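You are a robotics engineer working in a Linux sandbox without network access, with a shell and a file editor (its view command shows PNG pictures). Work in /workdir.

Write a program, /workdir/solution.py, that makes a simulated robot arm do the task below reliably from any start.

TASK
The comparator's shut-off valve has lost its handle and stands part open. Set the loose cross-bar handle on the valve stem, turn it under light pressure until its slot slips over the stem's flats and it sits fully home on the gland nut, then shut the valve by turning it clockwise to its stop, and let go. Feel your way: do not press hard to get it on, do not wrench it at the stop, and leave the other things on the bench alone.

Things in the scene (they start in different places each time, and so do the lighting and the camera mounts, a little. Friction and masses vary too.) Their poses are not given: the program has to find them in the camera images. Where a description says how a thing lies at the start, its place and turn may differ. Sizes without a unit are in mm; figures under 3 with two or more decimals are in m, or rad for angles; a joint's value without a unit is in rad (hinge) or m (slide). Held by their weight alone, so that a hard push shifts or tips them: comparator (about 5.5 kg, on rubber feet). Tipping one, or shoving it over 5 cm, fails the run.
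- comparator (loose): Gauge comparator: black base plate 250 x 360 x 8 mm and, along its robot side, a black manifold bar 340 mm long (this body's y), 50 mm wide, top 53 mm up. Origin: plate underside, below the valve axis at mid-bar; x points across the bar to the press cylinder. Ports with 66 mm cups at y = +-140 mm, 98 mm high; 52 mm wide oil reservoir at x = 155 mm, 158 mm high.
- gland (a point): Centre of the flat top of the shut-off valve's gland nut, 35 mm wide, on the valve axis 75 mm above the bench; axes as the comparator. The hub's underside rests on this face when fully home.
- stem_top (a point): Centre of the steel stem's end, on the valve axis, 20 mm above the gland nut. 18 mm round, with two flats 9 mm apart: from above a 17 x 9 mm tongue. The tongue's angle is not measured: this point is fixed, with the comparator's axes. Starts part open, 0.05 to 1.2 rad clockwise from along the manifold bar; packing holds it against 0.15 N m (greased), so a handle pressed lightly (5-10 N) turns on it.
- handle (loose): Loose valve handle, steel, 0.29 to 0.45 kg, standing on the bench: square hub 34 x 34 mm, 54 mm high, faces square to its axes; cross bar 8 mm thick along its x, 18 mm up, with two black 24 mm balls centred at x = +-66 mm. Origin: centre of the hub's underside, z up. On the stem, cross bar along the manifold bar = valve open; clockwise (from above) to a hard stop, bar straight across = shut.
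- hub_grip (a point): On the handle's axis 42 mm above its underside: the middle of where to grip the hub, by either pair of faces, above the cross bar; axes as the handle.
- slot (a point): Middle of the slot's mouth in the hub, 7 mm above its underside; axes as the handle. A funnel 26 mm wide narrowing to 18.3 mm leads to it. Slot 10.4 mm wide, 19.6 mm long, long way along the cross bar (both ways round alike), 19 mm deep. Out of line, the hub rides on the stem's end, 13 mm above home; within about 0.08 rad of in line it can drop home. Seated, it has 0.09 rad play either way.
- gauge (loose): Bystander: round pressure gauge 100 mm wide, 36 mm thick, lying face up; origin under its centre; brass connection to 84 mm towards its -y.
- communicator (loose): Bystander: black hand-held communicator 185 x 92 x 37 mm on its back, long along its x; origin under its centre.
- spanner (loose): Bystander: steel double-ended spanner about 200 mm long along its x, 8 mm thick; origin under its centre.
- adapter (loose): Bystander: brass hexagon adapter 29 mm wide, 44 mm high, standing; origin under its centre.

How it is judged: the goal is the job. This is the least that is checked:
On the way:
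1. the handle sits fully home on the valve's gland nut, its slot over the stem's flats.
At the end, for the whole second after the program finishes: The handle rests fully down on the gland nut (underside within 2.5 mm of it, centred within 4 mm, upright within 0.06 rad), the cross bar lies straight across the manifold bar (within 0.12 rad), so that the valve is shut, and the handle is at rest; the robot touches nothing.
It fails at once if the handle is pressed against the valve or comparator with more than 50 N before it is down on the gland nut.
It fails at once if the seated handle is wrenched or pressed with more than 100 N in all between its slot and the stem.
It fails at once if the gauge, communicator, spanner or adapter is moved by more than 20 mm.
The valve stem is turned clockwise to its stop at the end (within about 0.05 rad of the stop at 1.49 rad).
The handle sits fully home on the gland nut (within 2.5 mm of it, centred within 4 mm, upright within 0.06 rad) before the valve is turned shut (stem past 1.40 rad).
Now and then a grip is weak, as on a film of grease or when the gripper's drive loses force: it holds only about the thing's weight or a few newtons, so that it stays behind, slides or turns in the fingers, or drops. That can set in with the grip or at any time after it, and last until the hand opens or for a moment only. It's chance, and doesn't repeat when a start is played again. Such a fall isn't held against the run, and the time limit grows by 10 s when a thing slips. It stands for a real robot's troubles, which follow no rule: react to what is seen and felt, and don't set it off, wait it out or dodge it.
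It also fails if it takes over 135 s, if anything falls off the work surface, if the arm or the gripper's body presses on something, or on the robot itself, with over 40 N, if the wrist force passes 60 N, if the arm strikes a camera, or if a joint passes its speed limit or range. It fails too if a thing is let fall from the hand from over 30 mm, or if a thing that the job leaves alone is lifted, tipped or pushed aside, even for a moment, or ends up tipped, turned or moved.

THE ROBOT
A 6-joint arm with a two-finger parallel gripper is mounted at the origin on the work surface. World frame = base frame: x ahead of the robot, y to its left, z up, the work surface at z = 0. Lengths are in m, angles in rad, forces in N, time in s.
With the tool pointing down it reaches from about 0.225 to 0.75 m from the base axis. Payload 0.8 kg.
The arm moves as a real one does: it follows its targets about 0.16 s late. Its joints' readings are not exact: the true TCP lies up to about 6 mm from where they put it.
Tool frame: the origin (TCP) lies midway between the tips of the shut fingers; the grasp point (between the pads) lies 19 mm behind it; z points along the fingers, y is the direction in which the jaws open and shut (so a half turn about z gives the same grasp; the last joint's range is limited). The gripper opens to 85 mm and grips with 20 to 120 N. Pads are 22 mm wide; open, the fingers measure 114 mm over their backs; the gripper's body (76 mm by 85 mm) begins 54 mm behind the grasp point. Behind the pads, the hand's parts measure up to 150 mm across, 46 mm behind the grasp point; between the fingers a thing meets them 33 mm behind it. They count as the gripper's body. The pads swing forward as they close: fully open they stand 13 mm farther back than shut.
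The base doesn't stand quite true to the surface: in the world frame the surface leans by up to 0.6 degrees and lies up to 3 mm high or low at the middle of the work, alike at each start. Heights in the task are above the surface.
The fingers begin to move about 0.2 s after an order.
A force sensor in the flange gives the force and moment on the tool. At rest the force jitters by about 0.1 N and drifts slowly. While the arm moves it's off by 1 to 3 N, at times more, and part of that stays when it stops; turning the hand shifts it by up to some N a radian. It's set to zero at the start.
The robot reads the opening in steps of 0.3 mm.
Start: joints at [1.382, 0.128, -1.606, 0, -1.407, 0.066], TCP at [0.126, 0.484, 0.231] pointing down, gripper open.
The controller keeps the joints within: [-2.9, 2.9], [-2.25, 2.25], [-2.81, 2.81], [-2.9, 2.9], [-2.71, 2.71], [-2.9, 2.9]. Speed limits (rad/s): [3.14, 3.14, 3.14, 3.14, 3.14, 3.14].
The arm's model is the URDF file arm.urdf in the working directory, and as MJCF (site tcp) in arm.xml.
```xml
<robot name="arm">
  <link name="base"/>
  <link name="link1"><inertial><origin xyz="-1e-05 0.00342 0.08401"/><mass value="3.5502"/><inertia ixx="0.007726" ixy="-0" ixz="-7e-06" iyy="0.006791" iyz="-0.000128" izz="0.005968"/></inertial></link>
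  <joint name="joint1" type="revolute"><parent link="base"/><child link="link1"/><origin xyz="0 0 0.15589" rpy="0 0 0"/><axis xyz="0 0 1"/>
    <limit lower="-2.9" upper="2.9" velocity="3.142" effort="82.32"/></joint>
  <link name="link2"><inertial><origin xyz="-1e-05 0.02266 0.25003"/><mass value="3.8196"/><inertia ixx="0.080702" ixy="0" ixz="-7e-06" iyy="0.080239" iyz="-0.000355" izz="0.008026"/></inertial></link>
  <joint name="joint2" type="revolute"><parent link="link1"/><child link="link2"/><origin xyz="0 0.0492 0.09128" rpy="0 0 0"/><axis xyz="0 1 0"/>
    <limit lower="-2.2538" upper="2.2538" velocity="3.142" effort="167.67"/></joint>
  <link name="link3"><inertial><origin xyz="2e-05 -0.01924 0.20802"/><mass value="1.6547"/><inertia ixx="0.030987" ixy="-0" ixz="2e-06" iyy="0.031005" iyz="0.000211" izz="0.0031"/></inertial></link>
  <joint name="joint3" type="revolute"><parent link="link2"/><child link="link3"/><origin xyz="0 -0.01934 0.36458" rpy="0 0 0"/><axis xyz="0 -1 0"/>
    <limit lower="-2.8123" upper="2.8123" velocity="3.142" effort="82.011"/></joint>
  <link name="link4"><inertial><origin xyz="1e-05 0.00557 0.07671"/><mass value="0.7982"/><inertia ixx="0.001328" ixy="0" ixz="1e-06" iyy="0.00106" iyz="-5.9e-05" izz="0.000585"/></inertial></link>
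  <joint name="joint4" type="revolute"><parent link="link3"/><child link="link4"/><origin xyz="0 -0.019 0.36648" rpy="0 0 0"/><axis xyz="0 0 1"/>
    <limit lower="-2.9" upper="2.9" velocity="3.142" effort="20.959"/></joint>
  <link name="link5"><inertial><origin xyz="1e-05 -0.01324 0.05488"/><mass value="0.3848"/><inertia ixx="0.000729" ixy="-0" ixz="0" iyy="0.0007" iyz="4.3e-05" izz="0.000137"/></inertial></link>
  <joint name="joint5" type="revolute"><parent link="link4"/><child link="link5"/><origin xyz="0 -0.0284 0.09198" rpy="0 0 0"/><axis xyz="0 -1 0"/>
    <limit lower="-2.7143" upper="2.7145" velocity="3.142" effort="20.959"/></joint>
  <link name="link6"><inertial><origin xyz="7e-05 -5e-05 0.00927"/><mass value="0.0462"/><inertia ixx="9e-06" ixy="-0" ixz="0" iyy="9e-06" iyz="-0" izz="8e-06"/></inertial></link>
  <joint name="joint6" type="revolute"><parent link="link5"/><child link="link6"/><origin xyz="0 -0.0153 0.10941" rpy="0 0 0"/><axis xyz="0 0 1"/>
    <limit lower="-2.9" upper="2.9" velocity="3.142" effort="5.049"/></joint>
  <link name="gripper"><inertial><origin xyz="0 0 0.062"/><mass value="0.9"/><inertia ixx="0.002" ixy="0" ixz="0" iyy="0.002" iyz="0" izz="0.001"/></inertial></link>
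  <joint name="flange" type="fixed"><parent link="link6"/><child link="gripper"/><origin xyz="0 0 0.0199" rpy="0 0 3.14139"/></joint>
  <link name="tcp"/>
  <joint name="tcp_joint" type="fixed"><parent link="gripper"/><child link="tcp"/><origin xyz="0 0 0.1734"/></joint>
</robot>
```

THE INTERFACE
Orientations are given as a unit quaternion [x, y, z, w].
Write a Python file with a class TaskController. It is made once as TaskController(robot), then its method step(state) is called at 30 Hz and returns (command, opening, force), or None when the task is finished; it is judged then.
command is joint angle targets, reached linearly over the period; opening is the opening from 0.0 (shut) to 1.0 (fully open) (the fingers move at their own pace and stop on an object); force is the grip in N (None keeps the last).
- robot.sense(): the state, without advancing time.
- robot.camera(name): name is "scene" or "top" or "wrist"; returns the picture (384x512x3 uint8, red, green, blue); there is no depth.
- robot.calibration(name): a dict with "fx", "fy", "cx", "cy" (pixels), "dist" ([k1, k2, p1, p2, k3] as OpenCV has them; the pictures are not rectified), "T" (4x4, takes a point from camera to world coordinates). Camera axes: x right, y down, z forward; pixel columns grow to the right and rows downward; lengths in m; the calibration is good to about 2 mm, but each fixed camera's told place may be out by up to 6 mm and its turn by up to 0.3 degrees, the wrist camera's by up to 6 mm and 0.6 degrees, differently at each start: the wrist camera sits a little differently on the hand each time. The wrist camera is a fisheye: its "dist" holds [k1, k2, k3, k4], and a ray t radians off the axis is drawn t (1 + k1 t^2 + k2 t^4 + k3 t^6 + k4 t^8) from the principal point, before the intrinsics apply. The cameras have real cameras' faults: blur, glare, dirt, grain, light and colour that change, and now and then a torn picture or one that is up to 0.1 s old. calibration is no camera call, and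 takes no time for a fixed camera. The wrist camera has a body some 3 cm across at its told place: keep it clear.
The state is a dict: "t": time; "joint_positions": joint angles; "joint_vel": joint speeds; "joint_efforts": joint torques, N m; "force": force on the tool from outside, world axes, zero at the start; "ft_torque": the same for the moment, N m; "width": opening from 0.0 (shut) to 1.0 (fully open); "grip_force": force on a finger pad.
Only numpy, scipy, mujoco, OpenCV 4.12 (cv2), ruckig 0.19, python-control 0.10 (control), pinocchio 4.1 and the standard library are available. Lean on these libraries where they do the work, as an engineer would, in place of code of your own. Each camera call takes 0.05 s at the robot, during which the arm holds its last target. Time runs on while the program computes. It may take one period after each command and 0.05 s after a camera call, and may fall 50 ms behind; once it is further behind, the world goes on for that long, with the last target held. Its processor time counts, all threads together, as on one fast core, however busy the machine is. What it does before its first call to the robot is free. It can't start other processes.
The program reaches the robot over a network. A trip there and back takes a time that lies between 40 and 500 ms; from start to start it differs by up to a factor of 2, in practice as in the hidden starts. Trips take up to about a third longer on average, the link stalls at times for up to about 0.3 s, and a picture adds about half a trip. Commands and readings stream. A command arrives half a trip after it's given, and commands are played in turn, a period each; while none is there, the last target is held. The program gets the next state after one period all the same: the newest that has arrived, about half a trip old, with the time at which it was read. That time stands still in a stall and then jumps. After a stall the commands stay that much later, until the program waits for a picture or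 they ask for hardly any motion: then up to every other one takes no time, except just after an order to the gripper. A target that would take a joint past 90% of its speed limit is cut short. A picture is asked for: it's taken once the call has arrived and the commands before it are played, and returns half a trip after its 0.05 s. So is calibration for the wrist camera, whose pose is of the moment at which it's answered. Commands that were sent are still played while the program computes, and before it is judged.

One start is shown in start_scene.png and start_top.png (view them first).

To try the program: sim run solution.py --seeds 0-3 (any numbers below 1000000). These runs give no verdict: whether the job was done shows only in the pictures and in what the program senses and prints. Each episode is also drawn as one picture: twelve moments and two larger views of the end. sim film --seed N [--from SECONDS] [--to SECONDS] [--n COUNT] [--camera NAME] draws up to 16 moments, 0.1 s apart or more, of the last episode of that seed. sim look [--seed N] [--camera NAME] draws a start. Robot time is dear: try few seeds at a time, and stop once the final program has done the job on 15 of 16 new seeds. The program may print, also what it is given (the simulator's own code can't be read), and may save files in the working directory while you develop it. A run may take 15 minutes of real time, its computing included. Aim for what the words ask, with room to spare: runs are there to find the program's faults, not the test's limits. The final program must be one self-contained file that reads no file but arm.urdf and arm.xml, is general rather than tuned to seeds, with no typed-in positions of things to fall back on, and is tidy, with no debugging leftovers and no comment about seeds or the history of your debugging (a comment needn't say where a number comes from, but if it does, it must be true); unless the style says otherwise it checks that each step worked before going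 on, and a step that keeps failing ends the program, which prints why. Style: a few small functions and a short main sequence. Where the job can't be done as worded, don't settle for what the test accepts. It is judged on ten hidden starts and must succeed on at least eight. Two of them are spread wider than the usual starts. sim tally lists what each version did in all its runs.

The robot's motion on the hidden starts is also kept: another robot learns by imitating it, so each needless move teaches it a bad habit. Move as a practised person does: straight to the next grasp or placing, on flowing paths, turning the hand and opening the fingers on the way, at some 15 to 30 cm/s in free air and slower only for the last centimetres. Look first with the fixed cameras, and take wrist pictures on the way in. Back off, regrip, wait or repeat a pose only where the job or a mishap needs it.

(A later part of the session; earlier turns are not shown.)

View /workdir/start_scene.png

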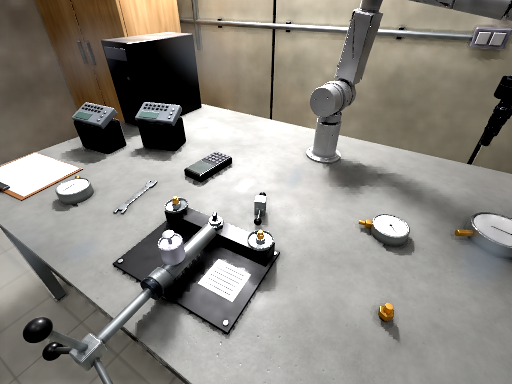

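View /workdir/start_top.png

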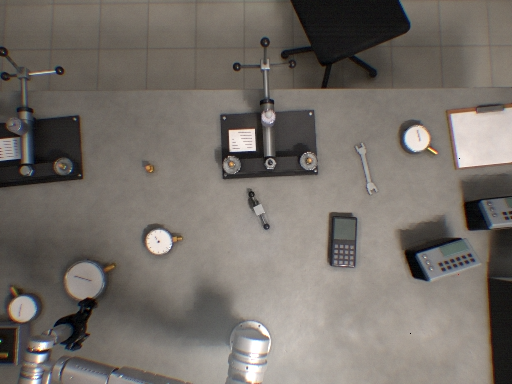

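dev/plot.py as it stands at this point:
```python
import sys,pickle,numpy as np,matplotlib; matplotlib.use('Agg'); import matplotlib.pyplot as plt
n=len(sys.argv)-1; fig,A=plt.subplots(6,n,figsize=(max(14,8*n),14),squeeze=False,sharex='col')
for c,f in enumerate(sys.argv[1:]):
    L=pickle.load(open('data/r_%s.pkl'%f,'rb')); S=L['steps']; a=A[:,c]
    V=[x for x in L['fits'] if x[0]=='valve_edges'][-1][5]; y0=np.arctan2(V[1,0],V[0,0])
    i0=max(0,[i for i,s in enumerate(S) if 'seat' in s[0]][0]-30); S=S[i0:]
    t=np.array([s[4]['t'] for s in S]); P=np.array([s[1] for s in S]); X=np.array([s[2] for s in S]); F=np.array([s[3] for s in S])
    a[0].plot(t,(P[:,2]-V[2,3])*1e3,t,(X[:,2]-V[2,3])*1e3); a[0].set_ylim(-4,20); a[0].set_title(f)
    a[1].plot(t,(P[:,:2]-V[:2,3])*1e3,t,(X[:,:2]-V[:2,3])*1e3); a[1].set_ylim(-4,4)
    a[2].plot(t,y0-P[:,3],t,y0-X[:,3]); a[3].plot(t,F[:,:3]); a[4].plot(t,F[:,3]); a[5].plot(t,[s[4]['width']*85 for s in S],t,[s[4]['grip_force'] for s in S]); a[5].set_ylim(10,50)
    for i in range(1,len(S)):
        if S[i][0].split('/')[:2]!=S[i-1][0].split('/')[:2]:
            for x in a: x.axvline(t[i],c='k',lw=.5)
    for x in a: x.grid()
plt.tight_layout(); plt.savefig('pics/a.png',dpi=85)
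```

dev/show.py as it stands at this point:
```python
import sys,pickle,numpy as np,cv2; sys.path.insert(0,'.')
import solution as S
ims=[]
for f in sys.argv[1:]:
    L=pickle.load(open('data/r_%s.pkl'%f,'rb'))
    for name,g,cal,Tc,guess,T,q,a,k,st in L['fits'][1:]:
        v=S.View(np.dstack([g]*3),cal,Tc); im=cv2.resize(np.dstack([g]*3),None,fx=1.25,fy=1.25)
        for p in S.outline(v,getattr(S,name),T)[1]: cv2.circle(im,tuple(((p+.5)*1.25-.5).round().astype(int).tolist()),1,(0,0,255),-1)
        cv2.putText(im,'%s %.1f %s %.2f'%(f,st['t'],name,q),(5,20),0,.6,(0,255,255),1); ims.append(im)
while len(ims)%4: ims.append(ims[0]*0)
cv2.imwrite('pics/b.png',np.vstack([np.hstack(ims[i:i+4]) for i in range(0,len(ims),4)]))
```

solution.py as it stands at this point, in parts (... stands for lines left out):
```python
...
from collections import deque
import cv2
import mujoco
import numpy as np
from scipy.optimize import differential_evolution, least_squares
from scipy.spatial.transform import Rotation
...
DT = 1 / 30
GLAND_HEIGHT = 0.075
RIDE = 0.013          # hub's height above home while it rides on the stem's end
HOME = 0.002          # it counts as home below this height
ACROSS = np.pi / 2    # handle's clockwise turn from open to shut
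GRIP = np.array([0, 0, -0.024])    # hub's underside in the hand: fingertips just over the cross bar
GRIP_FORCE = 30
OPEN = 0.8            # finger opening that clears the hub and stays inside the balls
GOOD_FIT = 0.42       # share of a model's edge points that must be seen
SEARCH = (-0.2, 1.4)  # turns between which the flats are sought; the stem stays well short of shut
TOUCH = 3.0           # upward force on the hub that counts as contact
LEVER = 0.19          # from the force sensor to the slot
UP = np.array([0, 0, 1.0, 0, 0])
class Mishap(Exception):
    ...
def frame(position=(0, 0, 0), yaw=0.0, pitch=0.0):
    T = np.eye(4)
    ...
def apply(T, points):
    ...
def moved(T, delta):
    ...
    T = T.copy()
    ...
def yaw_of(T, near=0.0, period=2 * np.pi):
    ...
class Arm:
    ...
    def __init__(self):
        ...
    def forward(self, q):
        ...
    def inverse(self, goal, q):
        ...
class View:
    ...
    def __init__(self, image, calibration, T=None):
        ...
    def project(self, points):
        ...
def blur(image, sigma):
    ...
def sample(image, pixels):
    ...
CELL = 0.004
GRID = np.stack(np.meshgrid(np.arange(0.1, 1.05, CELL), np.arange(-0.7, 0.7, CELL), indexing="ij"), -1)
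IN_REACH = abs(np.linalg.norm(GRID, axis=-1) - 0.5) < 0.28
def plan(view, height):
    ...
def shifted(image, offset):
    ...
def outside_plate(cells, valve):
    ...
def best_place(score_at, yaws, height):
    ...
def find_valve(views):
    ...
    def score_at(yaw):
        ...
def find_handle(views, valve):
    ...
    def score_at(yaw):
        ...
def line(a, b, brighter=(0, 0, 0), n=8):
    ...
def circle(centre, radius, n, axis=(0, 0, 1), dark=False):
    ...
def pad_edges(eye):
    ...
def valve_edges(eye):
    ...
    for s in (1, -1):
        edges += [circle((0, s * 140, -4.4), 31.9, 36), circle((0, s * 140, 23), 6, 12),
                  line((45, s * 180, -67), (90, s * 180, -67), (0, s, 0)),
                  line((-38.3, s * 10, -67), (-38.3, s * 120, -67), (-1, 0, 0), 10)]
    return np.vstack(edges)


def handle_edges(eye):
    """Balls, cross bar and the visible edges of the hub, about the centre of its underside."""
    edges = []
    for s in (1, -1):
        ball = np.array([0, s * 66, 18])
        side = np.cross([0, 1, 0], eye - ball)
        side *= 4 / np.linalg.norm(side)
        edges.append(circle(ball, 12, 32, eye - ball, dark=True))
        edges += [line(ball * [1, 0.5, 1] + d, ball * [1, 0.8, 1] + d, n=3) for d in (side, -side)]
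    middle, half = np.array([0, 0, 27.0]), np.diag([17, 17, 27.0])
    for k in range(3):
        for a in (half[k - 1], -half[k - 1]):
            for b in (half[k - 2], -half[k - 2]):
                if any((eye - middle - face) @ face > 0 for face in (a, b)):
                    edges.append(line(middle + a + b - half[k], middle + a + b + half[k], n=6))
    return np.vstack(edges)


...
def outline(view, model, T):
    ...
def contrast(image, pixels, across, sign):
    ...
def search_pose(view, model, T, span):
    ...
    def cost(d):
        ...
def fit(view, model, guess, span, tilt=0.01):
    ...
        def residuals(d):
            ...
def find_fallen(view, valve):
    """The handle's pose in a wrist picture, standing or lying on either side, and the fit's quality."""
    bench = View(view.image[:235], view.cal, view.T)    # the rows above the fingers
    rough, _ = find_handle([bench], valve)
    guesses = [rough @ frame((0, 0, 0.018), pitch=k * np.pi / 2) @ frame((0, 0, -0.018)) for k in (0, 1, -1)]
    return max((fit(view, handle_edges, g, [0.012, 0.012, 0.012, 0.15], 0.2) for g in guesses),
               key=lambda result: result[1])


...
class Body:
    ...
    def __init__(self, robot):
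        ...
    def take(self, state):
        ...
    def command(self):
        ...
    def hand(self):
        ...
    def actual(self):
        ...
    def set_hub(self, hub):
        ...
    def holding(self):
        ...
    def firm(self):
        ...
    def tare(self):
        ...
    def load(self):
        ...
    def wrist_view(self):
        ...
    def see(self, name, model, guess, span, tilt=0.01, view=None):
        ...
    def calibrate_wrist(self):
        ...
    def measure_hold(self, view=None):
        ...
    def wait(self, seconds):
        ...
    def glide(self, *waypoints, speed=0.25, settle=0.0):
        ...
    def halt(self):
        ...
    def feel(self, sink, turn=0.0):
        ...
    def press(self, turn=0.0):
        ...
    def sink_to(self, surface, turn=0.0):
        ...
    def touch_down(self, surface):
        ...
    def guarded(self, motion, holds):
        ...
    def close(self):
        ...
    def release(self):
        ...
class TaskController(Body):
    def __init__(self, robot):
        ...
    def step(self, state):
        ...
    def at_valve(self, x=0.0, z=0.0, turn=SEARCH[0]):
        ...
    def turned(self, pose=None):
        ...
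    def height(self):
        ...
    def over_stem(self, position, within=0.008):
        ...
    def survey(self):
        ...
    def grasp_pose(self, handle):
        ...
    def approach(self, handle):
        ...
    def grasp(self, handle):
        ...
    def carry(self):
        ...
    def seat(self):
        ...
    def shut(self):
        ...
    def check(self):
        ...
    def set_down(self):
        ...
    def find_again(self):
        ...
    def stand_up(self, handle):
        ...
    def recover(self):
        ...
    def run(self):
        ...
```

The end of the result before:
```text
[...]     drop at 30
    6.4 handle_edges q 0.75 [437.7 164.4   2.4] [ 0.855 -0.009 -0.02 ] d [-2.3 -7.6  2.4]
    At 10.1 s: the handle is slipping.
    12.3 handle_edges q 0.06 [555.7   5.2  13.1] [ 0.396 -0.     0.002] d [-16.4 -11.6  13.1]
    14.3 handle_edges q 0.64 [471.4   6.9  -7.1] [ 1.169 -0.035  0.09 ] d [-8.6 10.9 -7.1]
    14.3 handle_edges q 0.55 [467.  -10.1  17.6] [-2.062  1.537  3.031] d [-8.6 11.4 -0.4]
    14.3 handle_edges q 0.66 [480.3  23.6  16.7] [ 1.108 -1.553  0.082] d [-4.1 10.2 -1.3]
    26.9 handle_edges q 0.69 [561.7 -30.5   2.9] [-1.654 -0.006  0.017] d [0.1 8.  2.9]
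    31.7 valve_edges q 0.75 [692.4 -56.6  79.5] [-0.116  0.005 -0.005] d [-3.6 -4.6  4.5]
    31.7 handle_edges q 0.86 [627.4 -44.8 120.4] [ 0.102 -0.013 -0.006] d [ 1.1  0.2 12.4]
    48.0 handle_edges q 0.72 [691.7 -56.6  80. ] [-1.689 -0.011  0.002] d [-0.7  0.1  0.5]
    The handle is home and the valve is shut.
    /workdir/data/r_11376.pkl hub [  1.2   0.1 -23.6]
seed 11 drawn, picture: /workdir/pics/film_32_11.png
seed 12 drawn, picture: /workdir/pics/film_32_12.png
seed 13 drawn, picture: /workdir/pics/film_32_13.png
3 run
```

```bash
cd /workdir; python3 - <<'E'
import sys,pickle,numpy as np,cv2
import solution as S
ims=[]
for f,ts in ((9145,(16.9,)),(92853,(13.9,)),(11376,(14.3,)),(92853,(31.7,63.6,69.0))):
    L=pickle.load(open('data/r_%s.pkl'%f,'rb'))
    for name,g,cal,Tc,guess,T,q,a,k,st in L['fits'][1:]:
        if round(st['t'],1) not in ts or name!='handle_edges': continue
        v=S.View(np.dstack([g]*3),cal,Tc); im=cv2.resize(np.dstack([g]*3),None,fx=1.4,fy=1.4)
        for p in S.outline(v,getattr(S,name),T)[1]: cv2.circle(im,tuple(((p+.5)*1.4-.5).round().astype(int).tolist()),1,(0,0,255),-1)
        cv2.putText(im,'%s %.1f %s %.2f'%(f,st['t'],name,q),(5,20),0,.6,(0,255,255),1); ims.append(im)
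while len(ims)%3: ims.append(ims[0]*0)
cv2.imwrite('pics/b.png',np.vstack([np.hstack(ims[i:i+3]) for i in range(0,len(ims),3)]))
E
python3 dev/plot.py 9145 92853 11376; sim film --seed 11 --from 16 --to 31 --n 16
```

View /workdir/pics/b.png

View /workdir/pics/a.png

```text
picture: /workdir/pics/part_0_11.png
```

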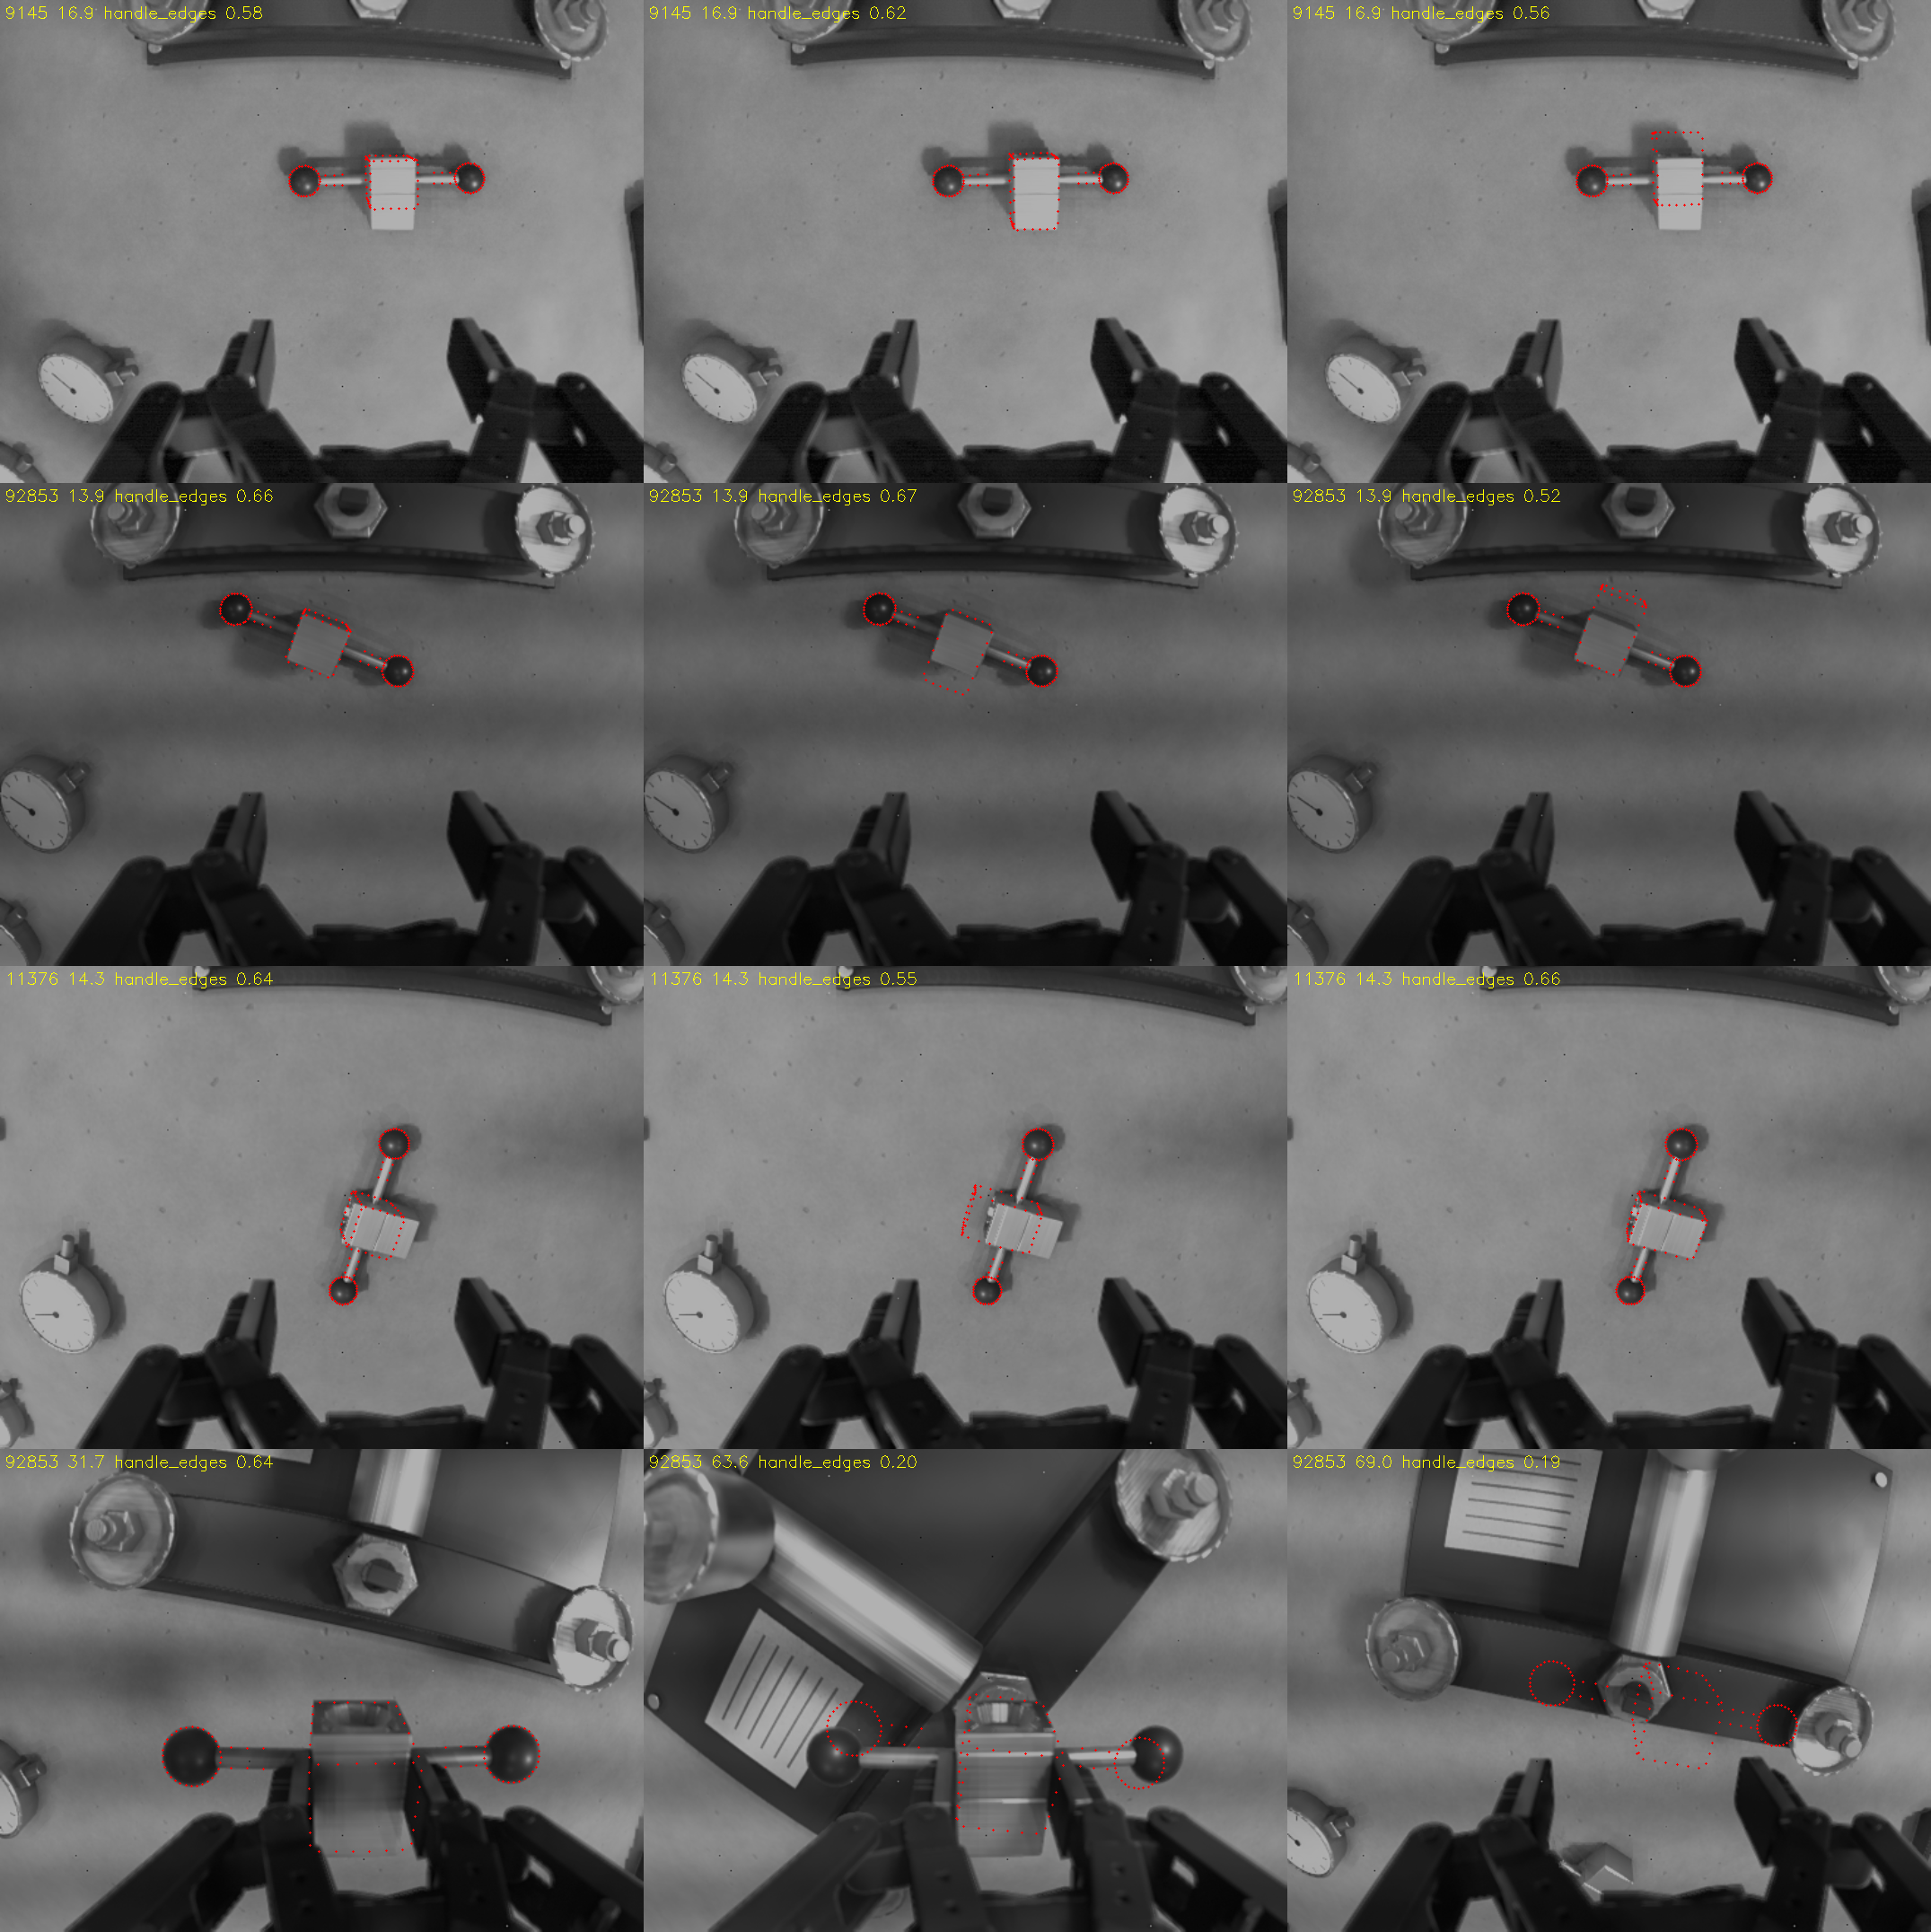

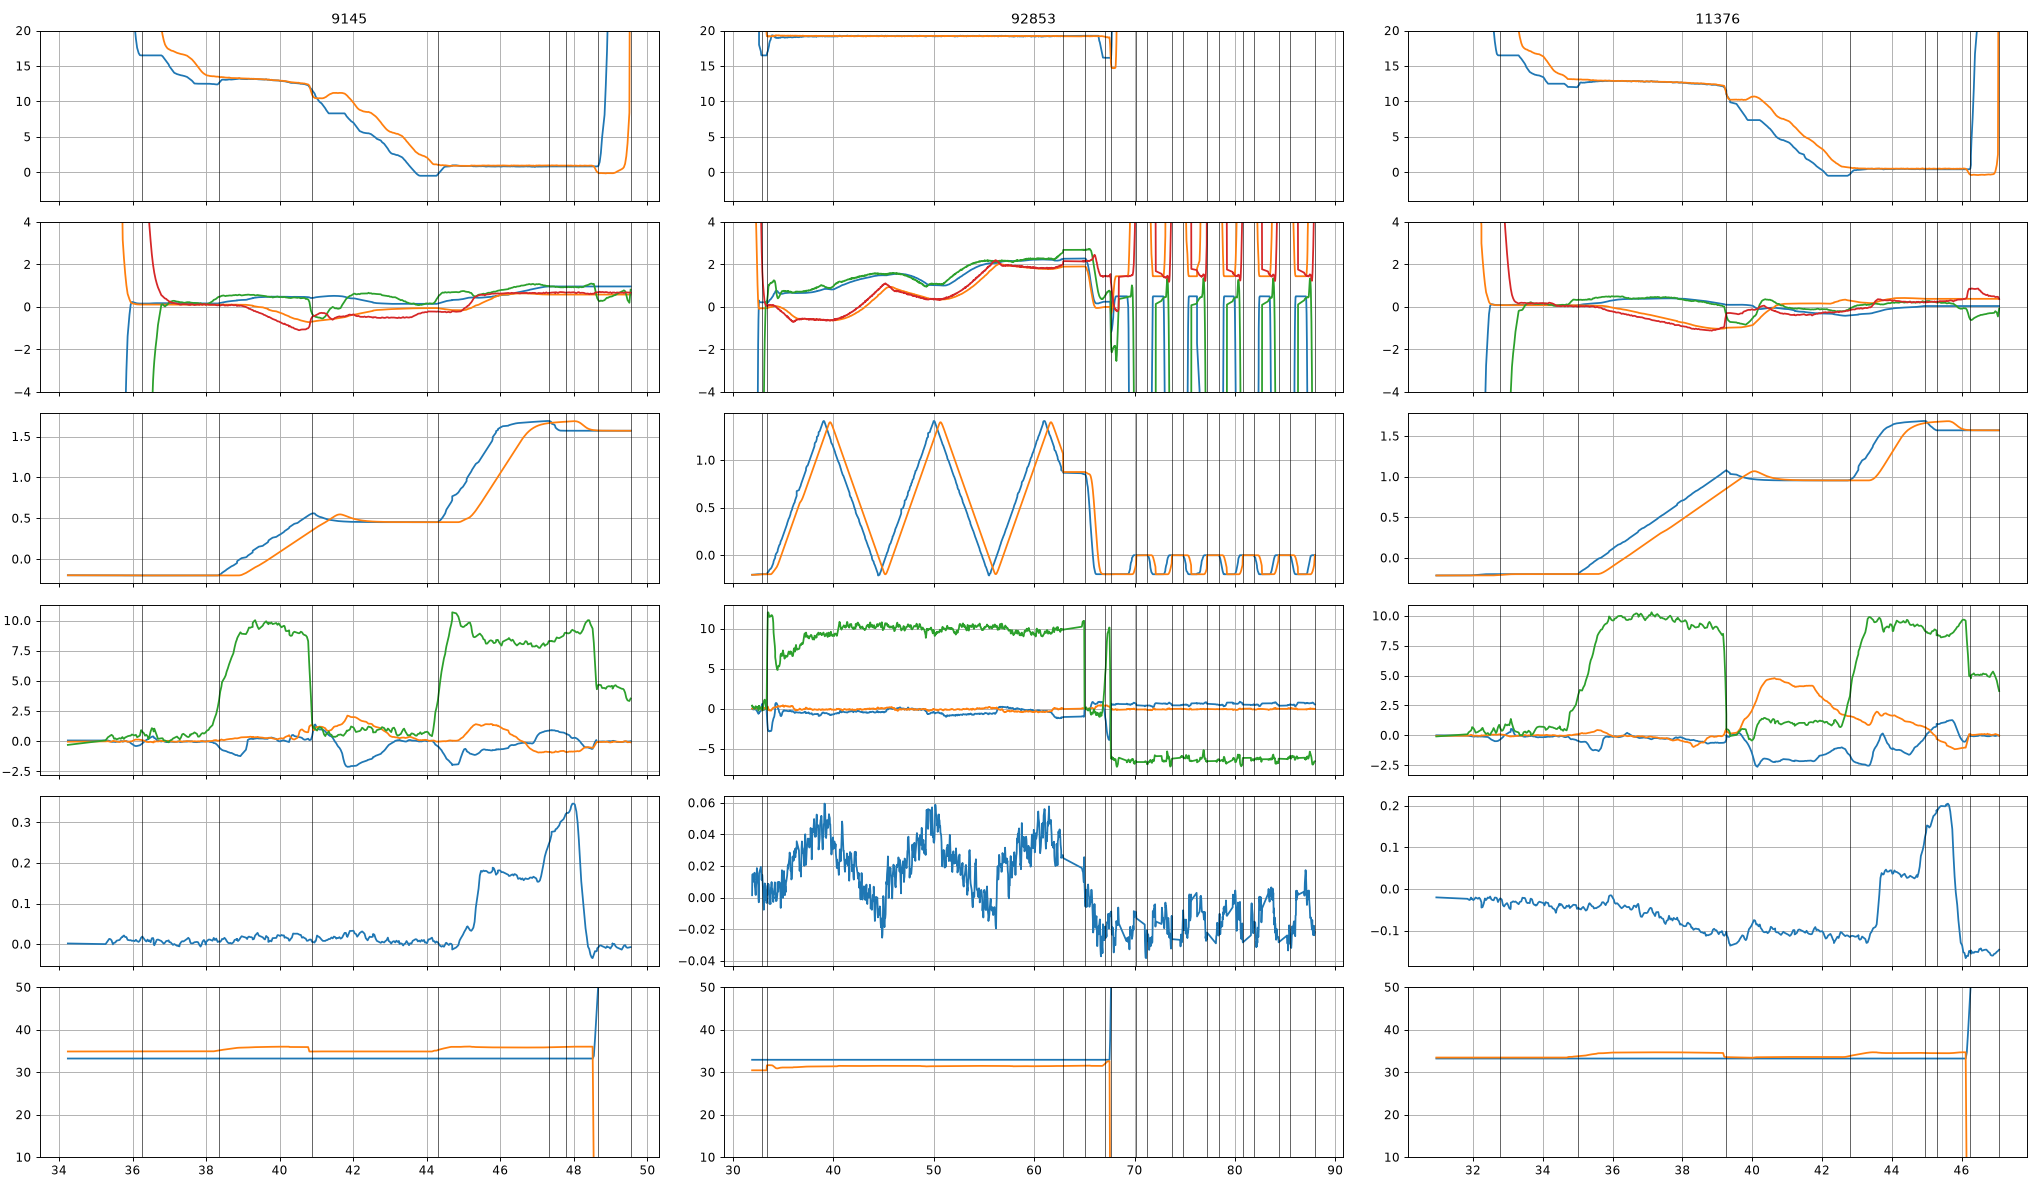

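```bash
cd /workdir; cat > dev/v9.py <<'E'
import sys,pickle,glob; sys.path.insert(0,'.')
from solution import *
def top_contrast(view,T):
    points,pixels,normals,sign=(a[76:] for a in outline(view,handle_edges,T))
    off=np.arange(-1,1.1,.5)[:,None,None]
    c=np.median(contrast(blur(view.gray,.7),pixels+off*normals,normals,sign).max(0).reshape(-1,6),1)
    z=apply(T,points)[:,2].reshape(-1,6).mean(1)
    c=c[np.argsort(z)[-4:]]
    return np.log(c+1).mean(), np.sort(c).round()
for f in sorted(glob.glob('data/r_*')):
    L=pickle.load(open(f,'rb')); seen=set()
    for name,g,cal,Tc,guess,T,q,a,k,st in L['fits']:
        if name!='handle_edges' or q<.45 or T[2,3]>.03 or st['t'] in seen: continue
        seen.add(st['t']); v=View(np.dstack([g]*3),cal,Tc)
        c=apply(T,np.array([0,0,.018])); out=[]
        for kk in(0,1,-1):
            G=frame(c,yaw_of(T),kk*np.pi/2)@frame((0,0,-.018)); T2,q2=fit(v,handle_edges,G,[.004,.004,.004,.03],.1); s,cs=top_contrast(v,T2); out.append('%.2f %.2f %s'%(q2,s,cs))
        print(f[7:],round(st['t'],1),round(Tc[2,3],2),' | '.join(out))
L=pickle.load(open('data/r_11376.pkl','rb'))['steps']
V=np.array([abs(s[4]['joint_vel']) for s in L]); 
for i in np.where(V.max(1)>2.2)[0][::3]: print(L[i][0],L[i][4]['t'],V[i].round(1))
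E
python3 dev/v9.py
```

View /workdir/pics/part_0_11.png

```text
11376.pkl 6.4 0.25 0.75 3.66 [22. 38. 42. 60.] | 0.51 2.06 [ 2.  2. 19. 20.] | 0.62 2.39 [ 1.  7. 24. 29.]
11376.pkl 14.3 0.34 0.68 2.57 [ 3.  8. 13. 58.] | 0.54 2.43 [ 2.  4. 23. 50.] | 0.67 3.83 [29. 44. 56. 57.]
11376.pkl 26.9 0.25 0.69 3.78 [31. 41. 50. 53.] | 0.71 2.73 [ 7.  9. 21. 29.] | 0.47 1.67 [ 1.  3.  4. 22.]
51666.pkl 5.9 0.25 0.62 3.02 [ 6. 21. 29. 37.] | 0.47 2.22 [ 4.  6.  8. 23.] | 0.56 1.80 [ 1.  2.  5. 34.]
51666.pkl 12.4 0.29 0.66 3.46 [14. 32. 42. 49.] | 0.56 2.45 [ 4.  6. 15. 32.] | 0.53 2.05 [ 2.  2. 11. 31.]
51666.pkl 17.9 0.23 0.65 2.47 [ 2. 14. 15. 27.] | 0.49 1.80 [ 1.  2. 10. 22.] | 0.62 1.73 [ 1.  1.  6. 24.]
52739.pkl 6.2 0.25 0.67 3.41 [26. 29. 30. 33.] | 0.62 2.17 [ 3.  3. 10. 28.] | 0.39 1.81 [ 1.  2. 11. 21.]
55240.pkl 5.2 0.25 0.76 3.22 [15. 20. 29. 37.] | 0.52 1.52 [ 1.  2.  3. 14.] | 0.64 1.35 [ 1.  1.  3. 13.]
55486.pkl 5.6 0.25 0.74 2.97 [11. 15. 26. 28.] | 0.61 1.76 [ 1.  5.  9. 12.] | 0.47 1.79 [ 2.  3.  6. 13.]
59061.pkl 5.9 0.25 0.71 3.57 [21. 36. 38. 48.] | 0.51 2.17 [ 3.  5.  7. 27.] | 0.61 2.07 [ 1.  5.  7. 36.]
68928.pkl 6.3 0.25 0.55 3.00 [ 8. 20. 28. 29.] | 0.49 2.10 [ 4.  5.  5. 25.] | 0.56 2.09 [ 2.  3. 10. 26.]
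70112.pkl 5.9 0.26 0.64 3.24 [ 8. 24. 36. 52.] | 0.53 2.04 [ 2.  3. 10. 26.] | 0.60 1.96 [ 1.  5.  6. 26.]
78515.pkl 7.8 0.26 0.62 3.08 [11. 13. 35. 35.] | 0.42 1.51 [ 2.  2.  2. 15.] | 0.58 1.52 [ 1.  2.  3. 16.]
9145.pkl 6.6 0.25 0.72 3.53 [26. 31. 33. 44.] | 0.51 1.61 [ 0.  3.  4. 25.] | 0.64 1.84 [ 1.  2.  7. 25.]
9145.pkl 16.9 0.34 0.56 2.66 [ 0. 19. 27. 53.] | 0.62 3.90 [33. 47. 54. 65.] | 0.52 2.35 [ 0.  3. 42. 54.]
9145.pkl 30.1 0.26 0.69 3.52 [23. 32. 33. 47.] | 0.47 1.70 [ 1.  2.  6. 30.] | 0.57 2.07 [ 1.  6.  8. 26.]
92853.pkl 5.6 0.25 0.60 3.00 [15. 19. 20. 24.] | 0.47 1.44 [ 1.  2.  3. 16.] | 0.47 1.53 [ 1.  2.  3. 22.]
92853.pkl 13.9 0.33 0.68 3.08 [11. 18. 25. 37.] | 0.67 2.34 [ 2.  9. 12. 31.] | 0.56 2.58 [ 4. 10. 15. 34.]
92853.pkl 27.2 0.25 0.62 2.42 [ 2.  2. 33. 62.] | 0.49 2.54 [ 1.  6. 42. 51.] | 0.67 4.07 [53. 55. 61. 62.]
95340.pkl 6.8 0.26 0.62 3.33 [16. 27. 28. 42.] | 0.47 1.85 [ 3.  3.  4. 23.] | 0.55 1.63 [ 1.  1.  6. 26.]
recover/find_again/approach/glide 24.8917 [0.8 0.8 0.5 0.7 1.6 2.3]
recover/find_again/approach/glide 25.0167 [0.5 0.3 0.1 1.5 0.8 2.6]
recover/find_again/approach/glide 25.0917 [0.4 0.2 0.1 1.8 0.4 2.7]
recover/find_again/approach/glide 25.1833 [0.4 0.  0.3 1.9 0.  2.7]
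recover/find_again/approach/glide 25.3 [0.4 0.1 0.5 1.7 0.4 2.7]
recover/find_again/approach/glide 25.4167 [0.4 0.3 0.6 1.5 0.7 2.7]
recover/find_again/approach/glide 25.5167 [0.4 0.4 0.8 1.3 0.9 2.7]
recover/find_again/approach/glide 25.6167 [0.3 0.5 0.9 1.  1.  2.7]
recover/find_again/approach/glide 25.6917 [0.2 0.6 0.9 0.8 1.1 2.7]
recover/find_again/approach/glide 25.8167 [0.1 0.7 1.  0.4 1.2 2.7]
recover/find_again/approach/glide 25.9167 [0.1 0.7 1.  0.  1.1 2.6]
```

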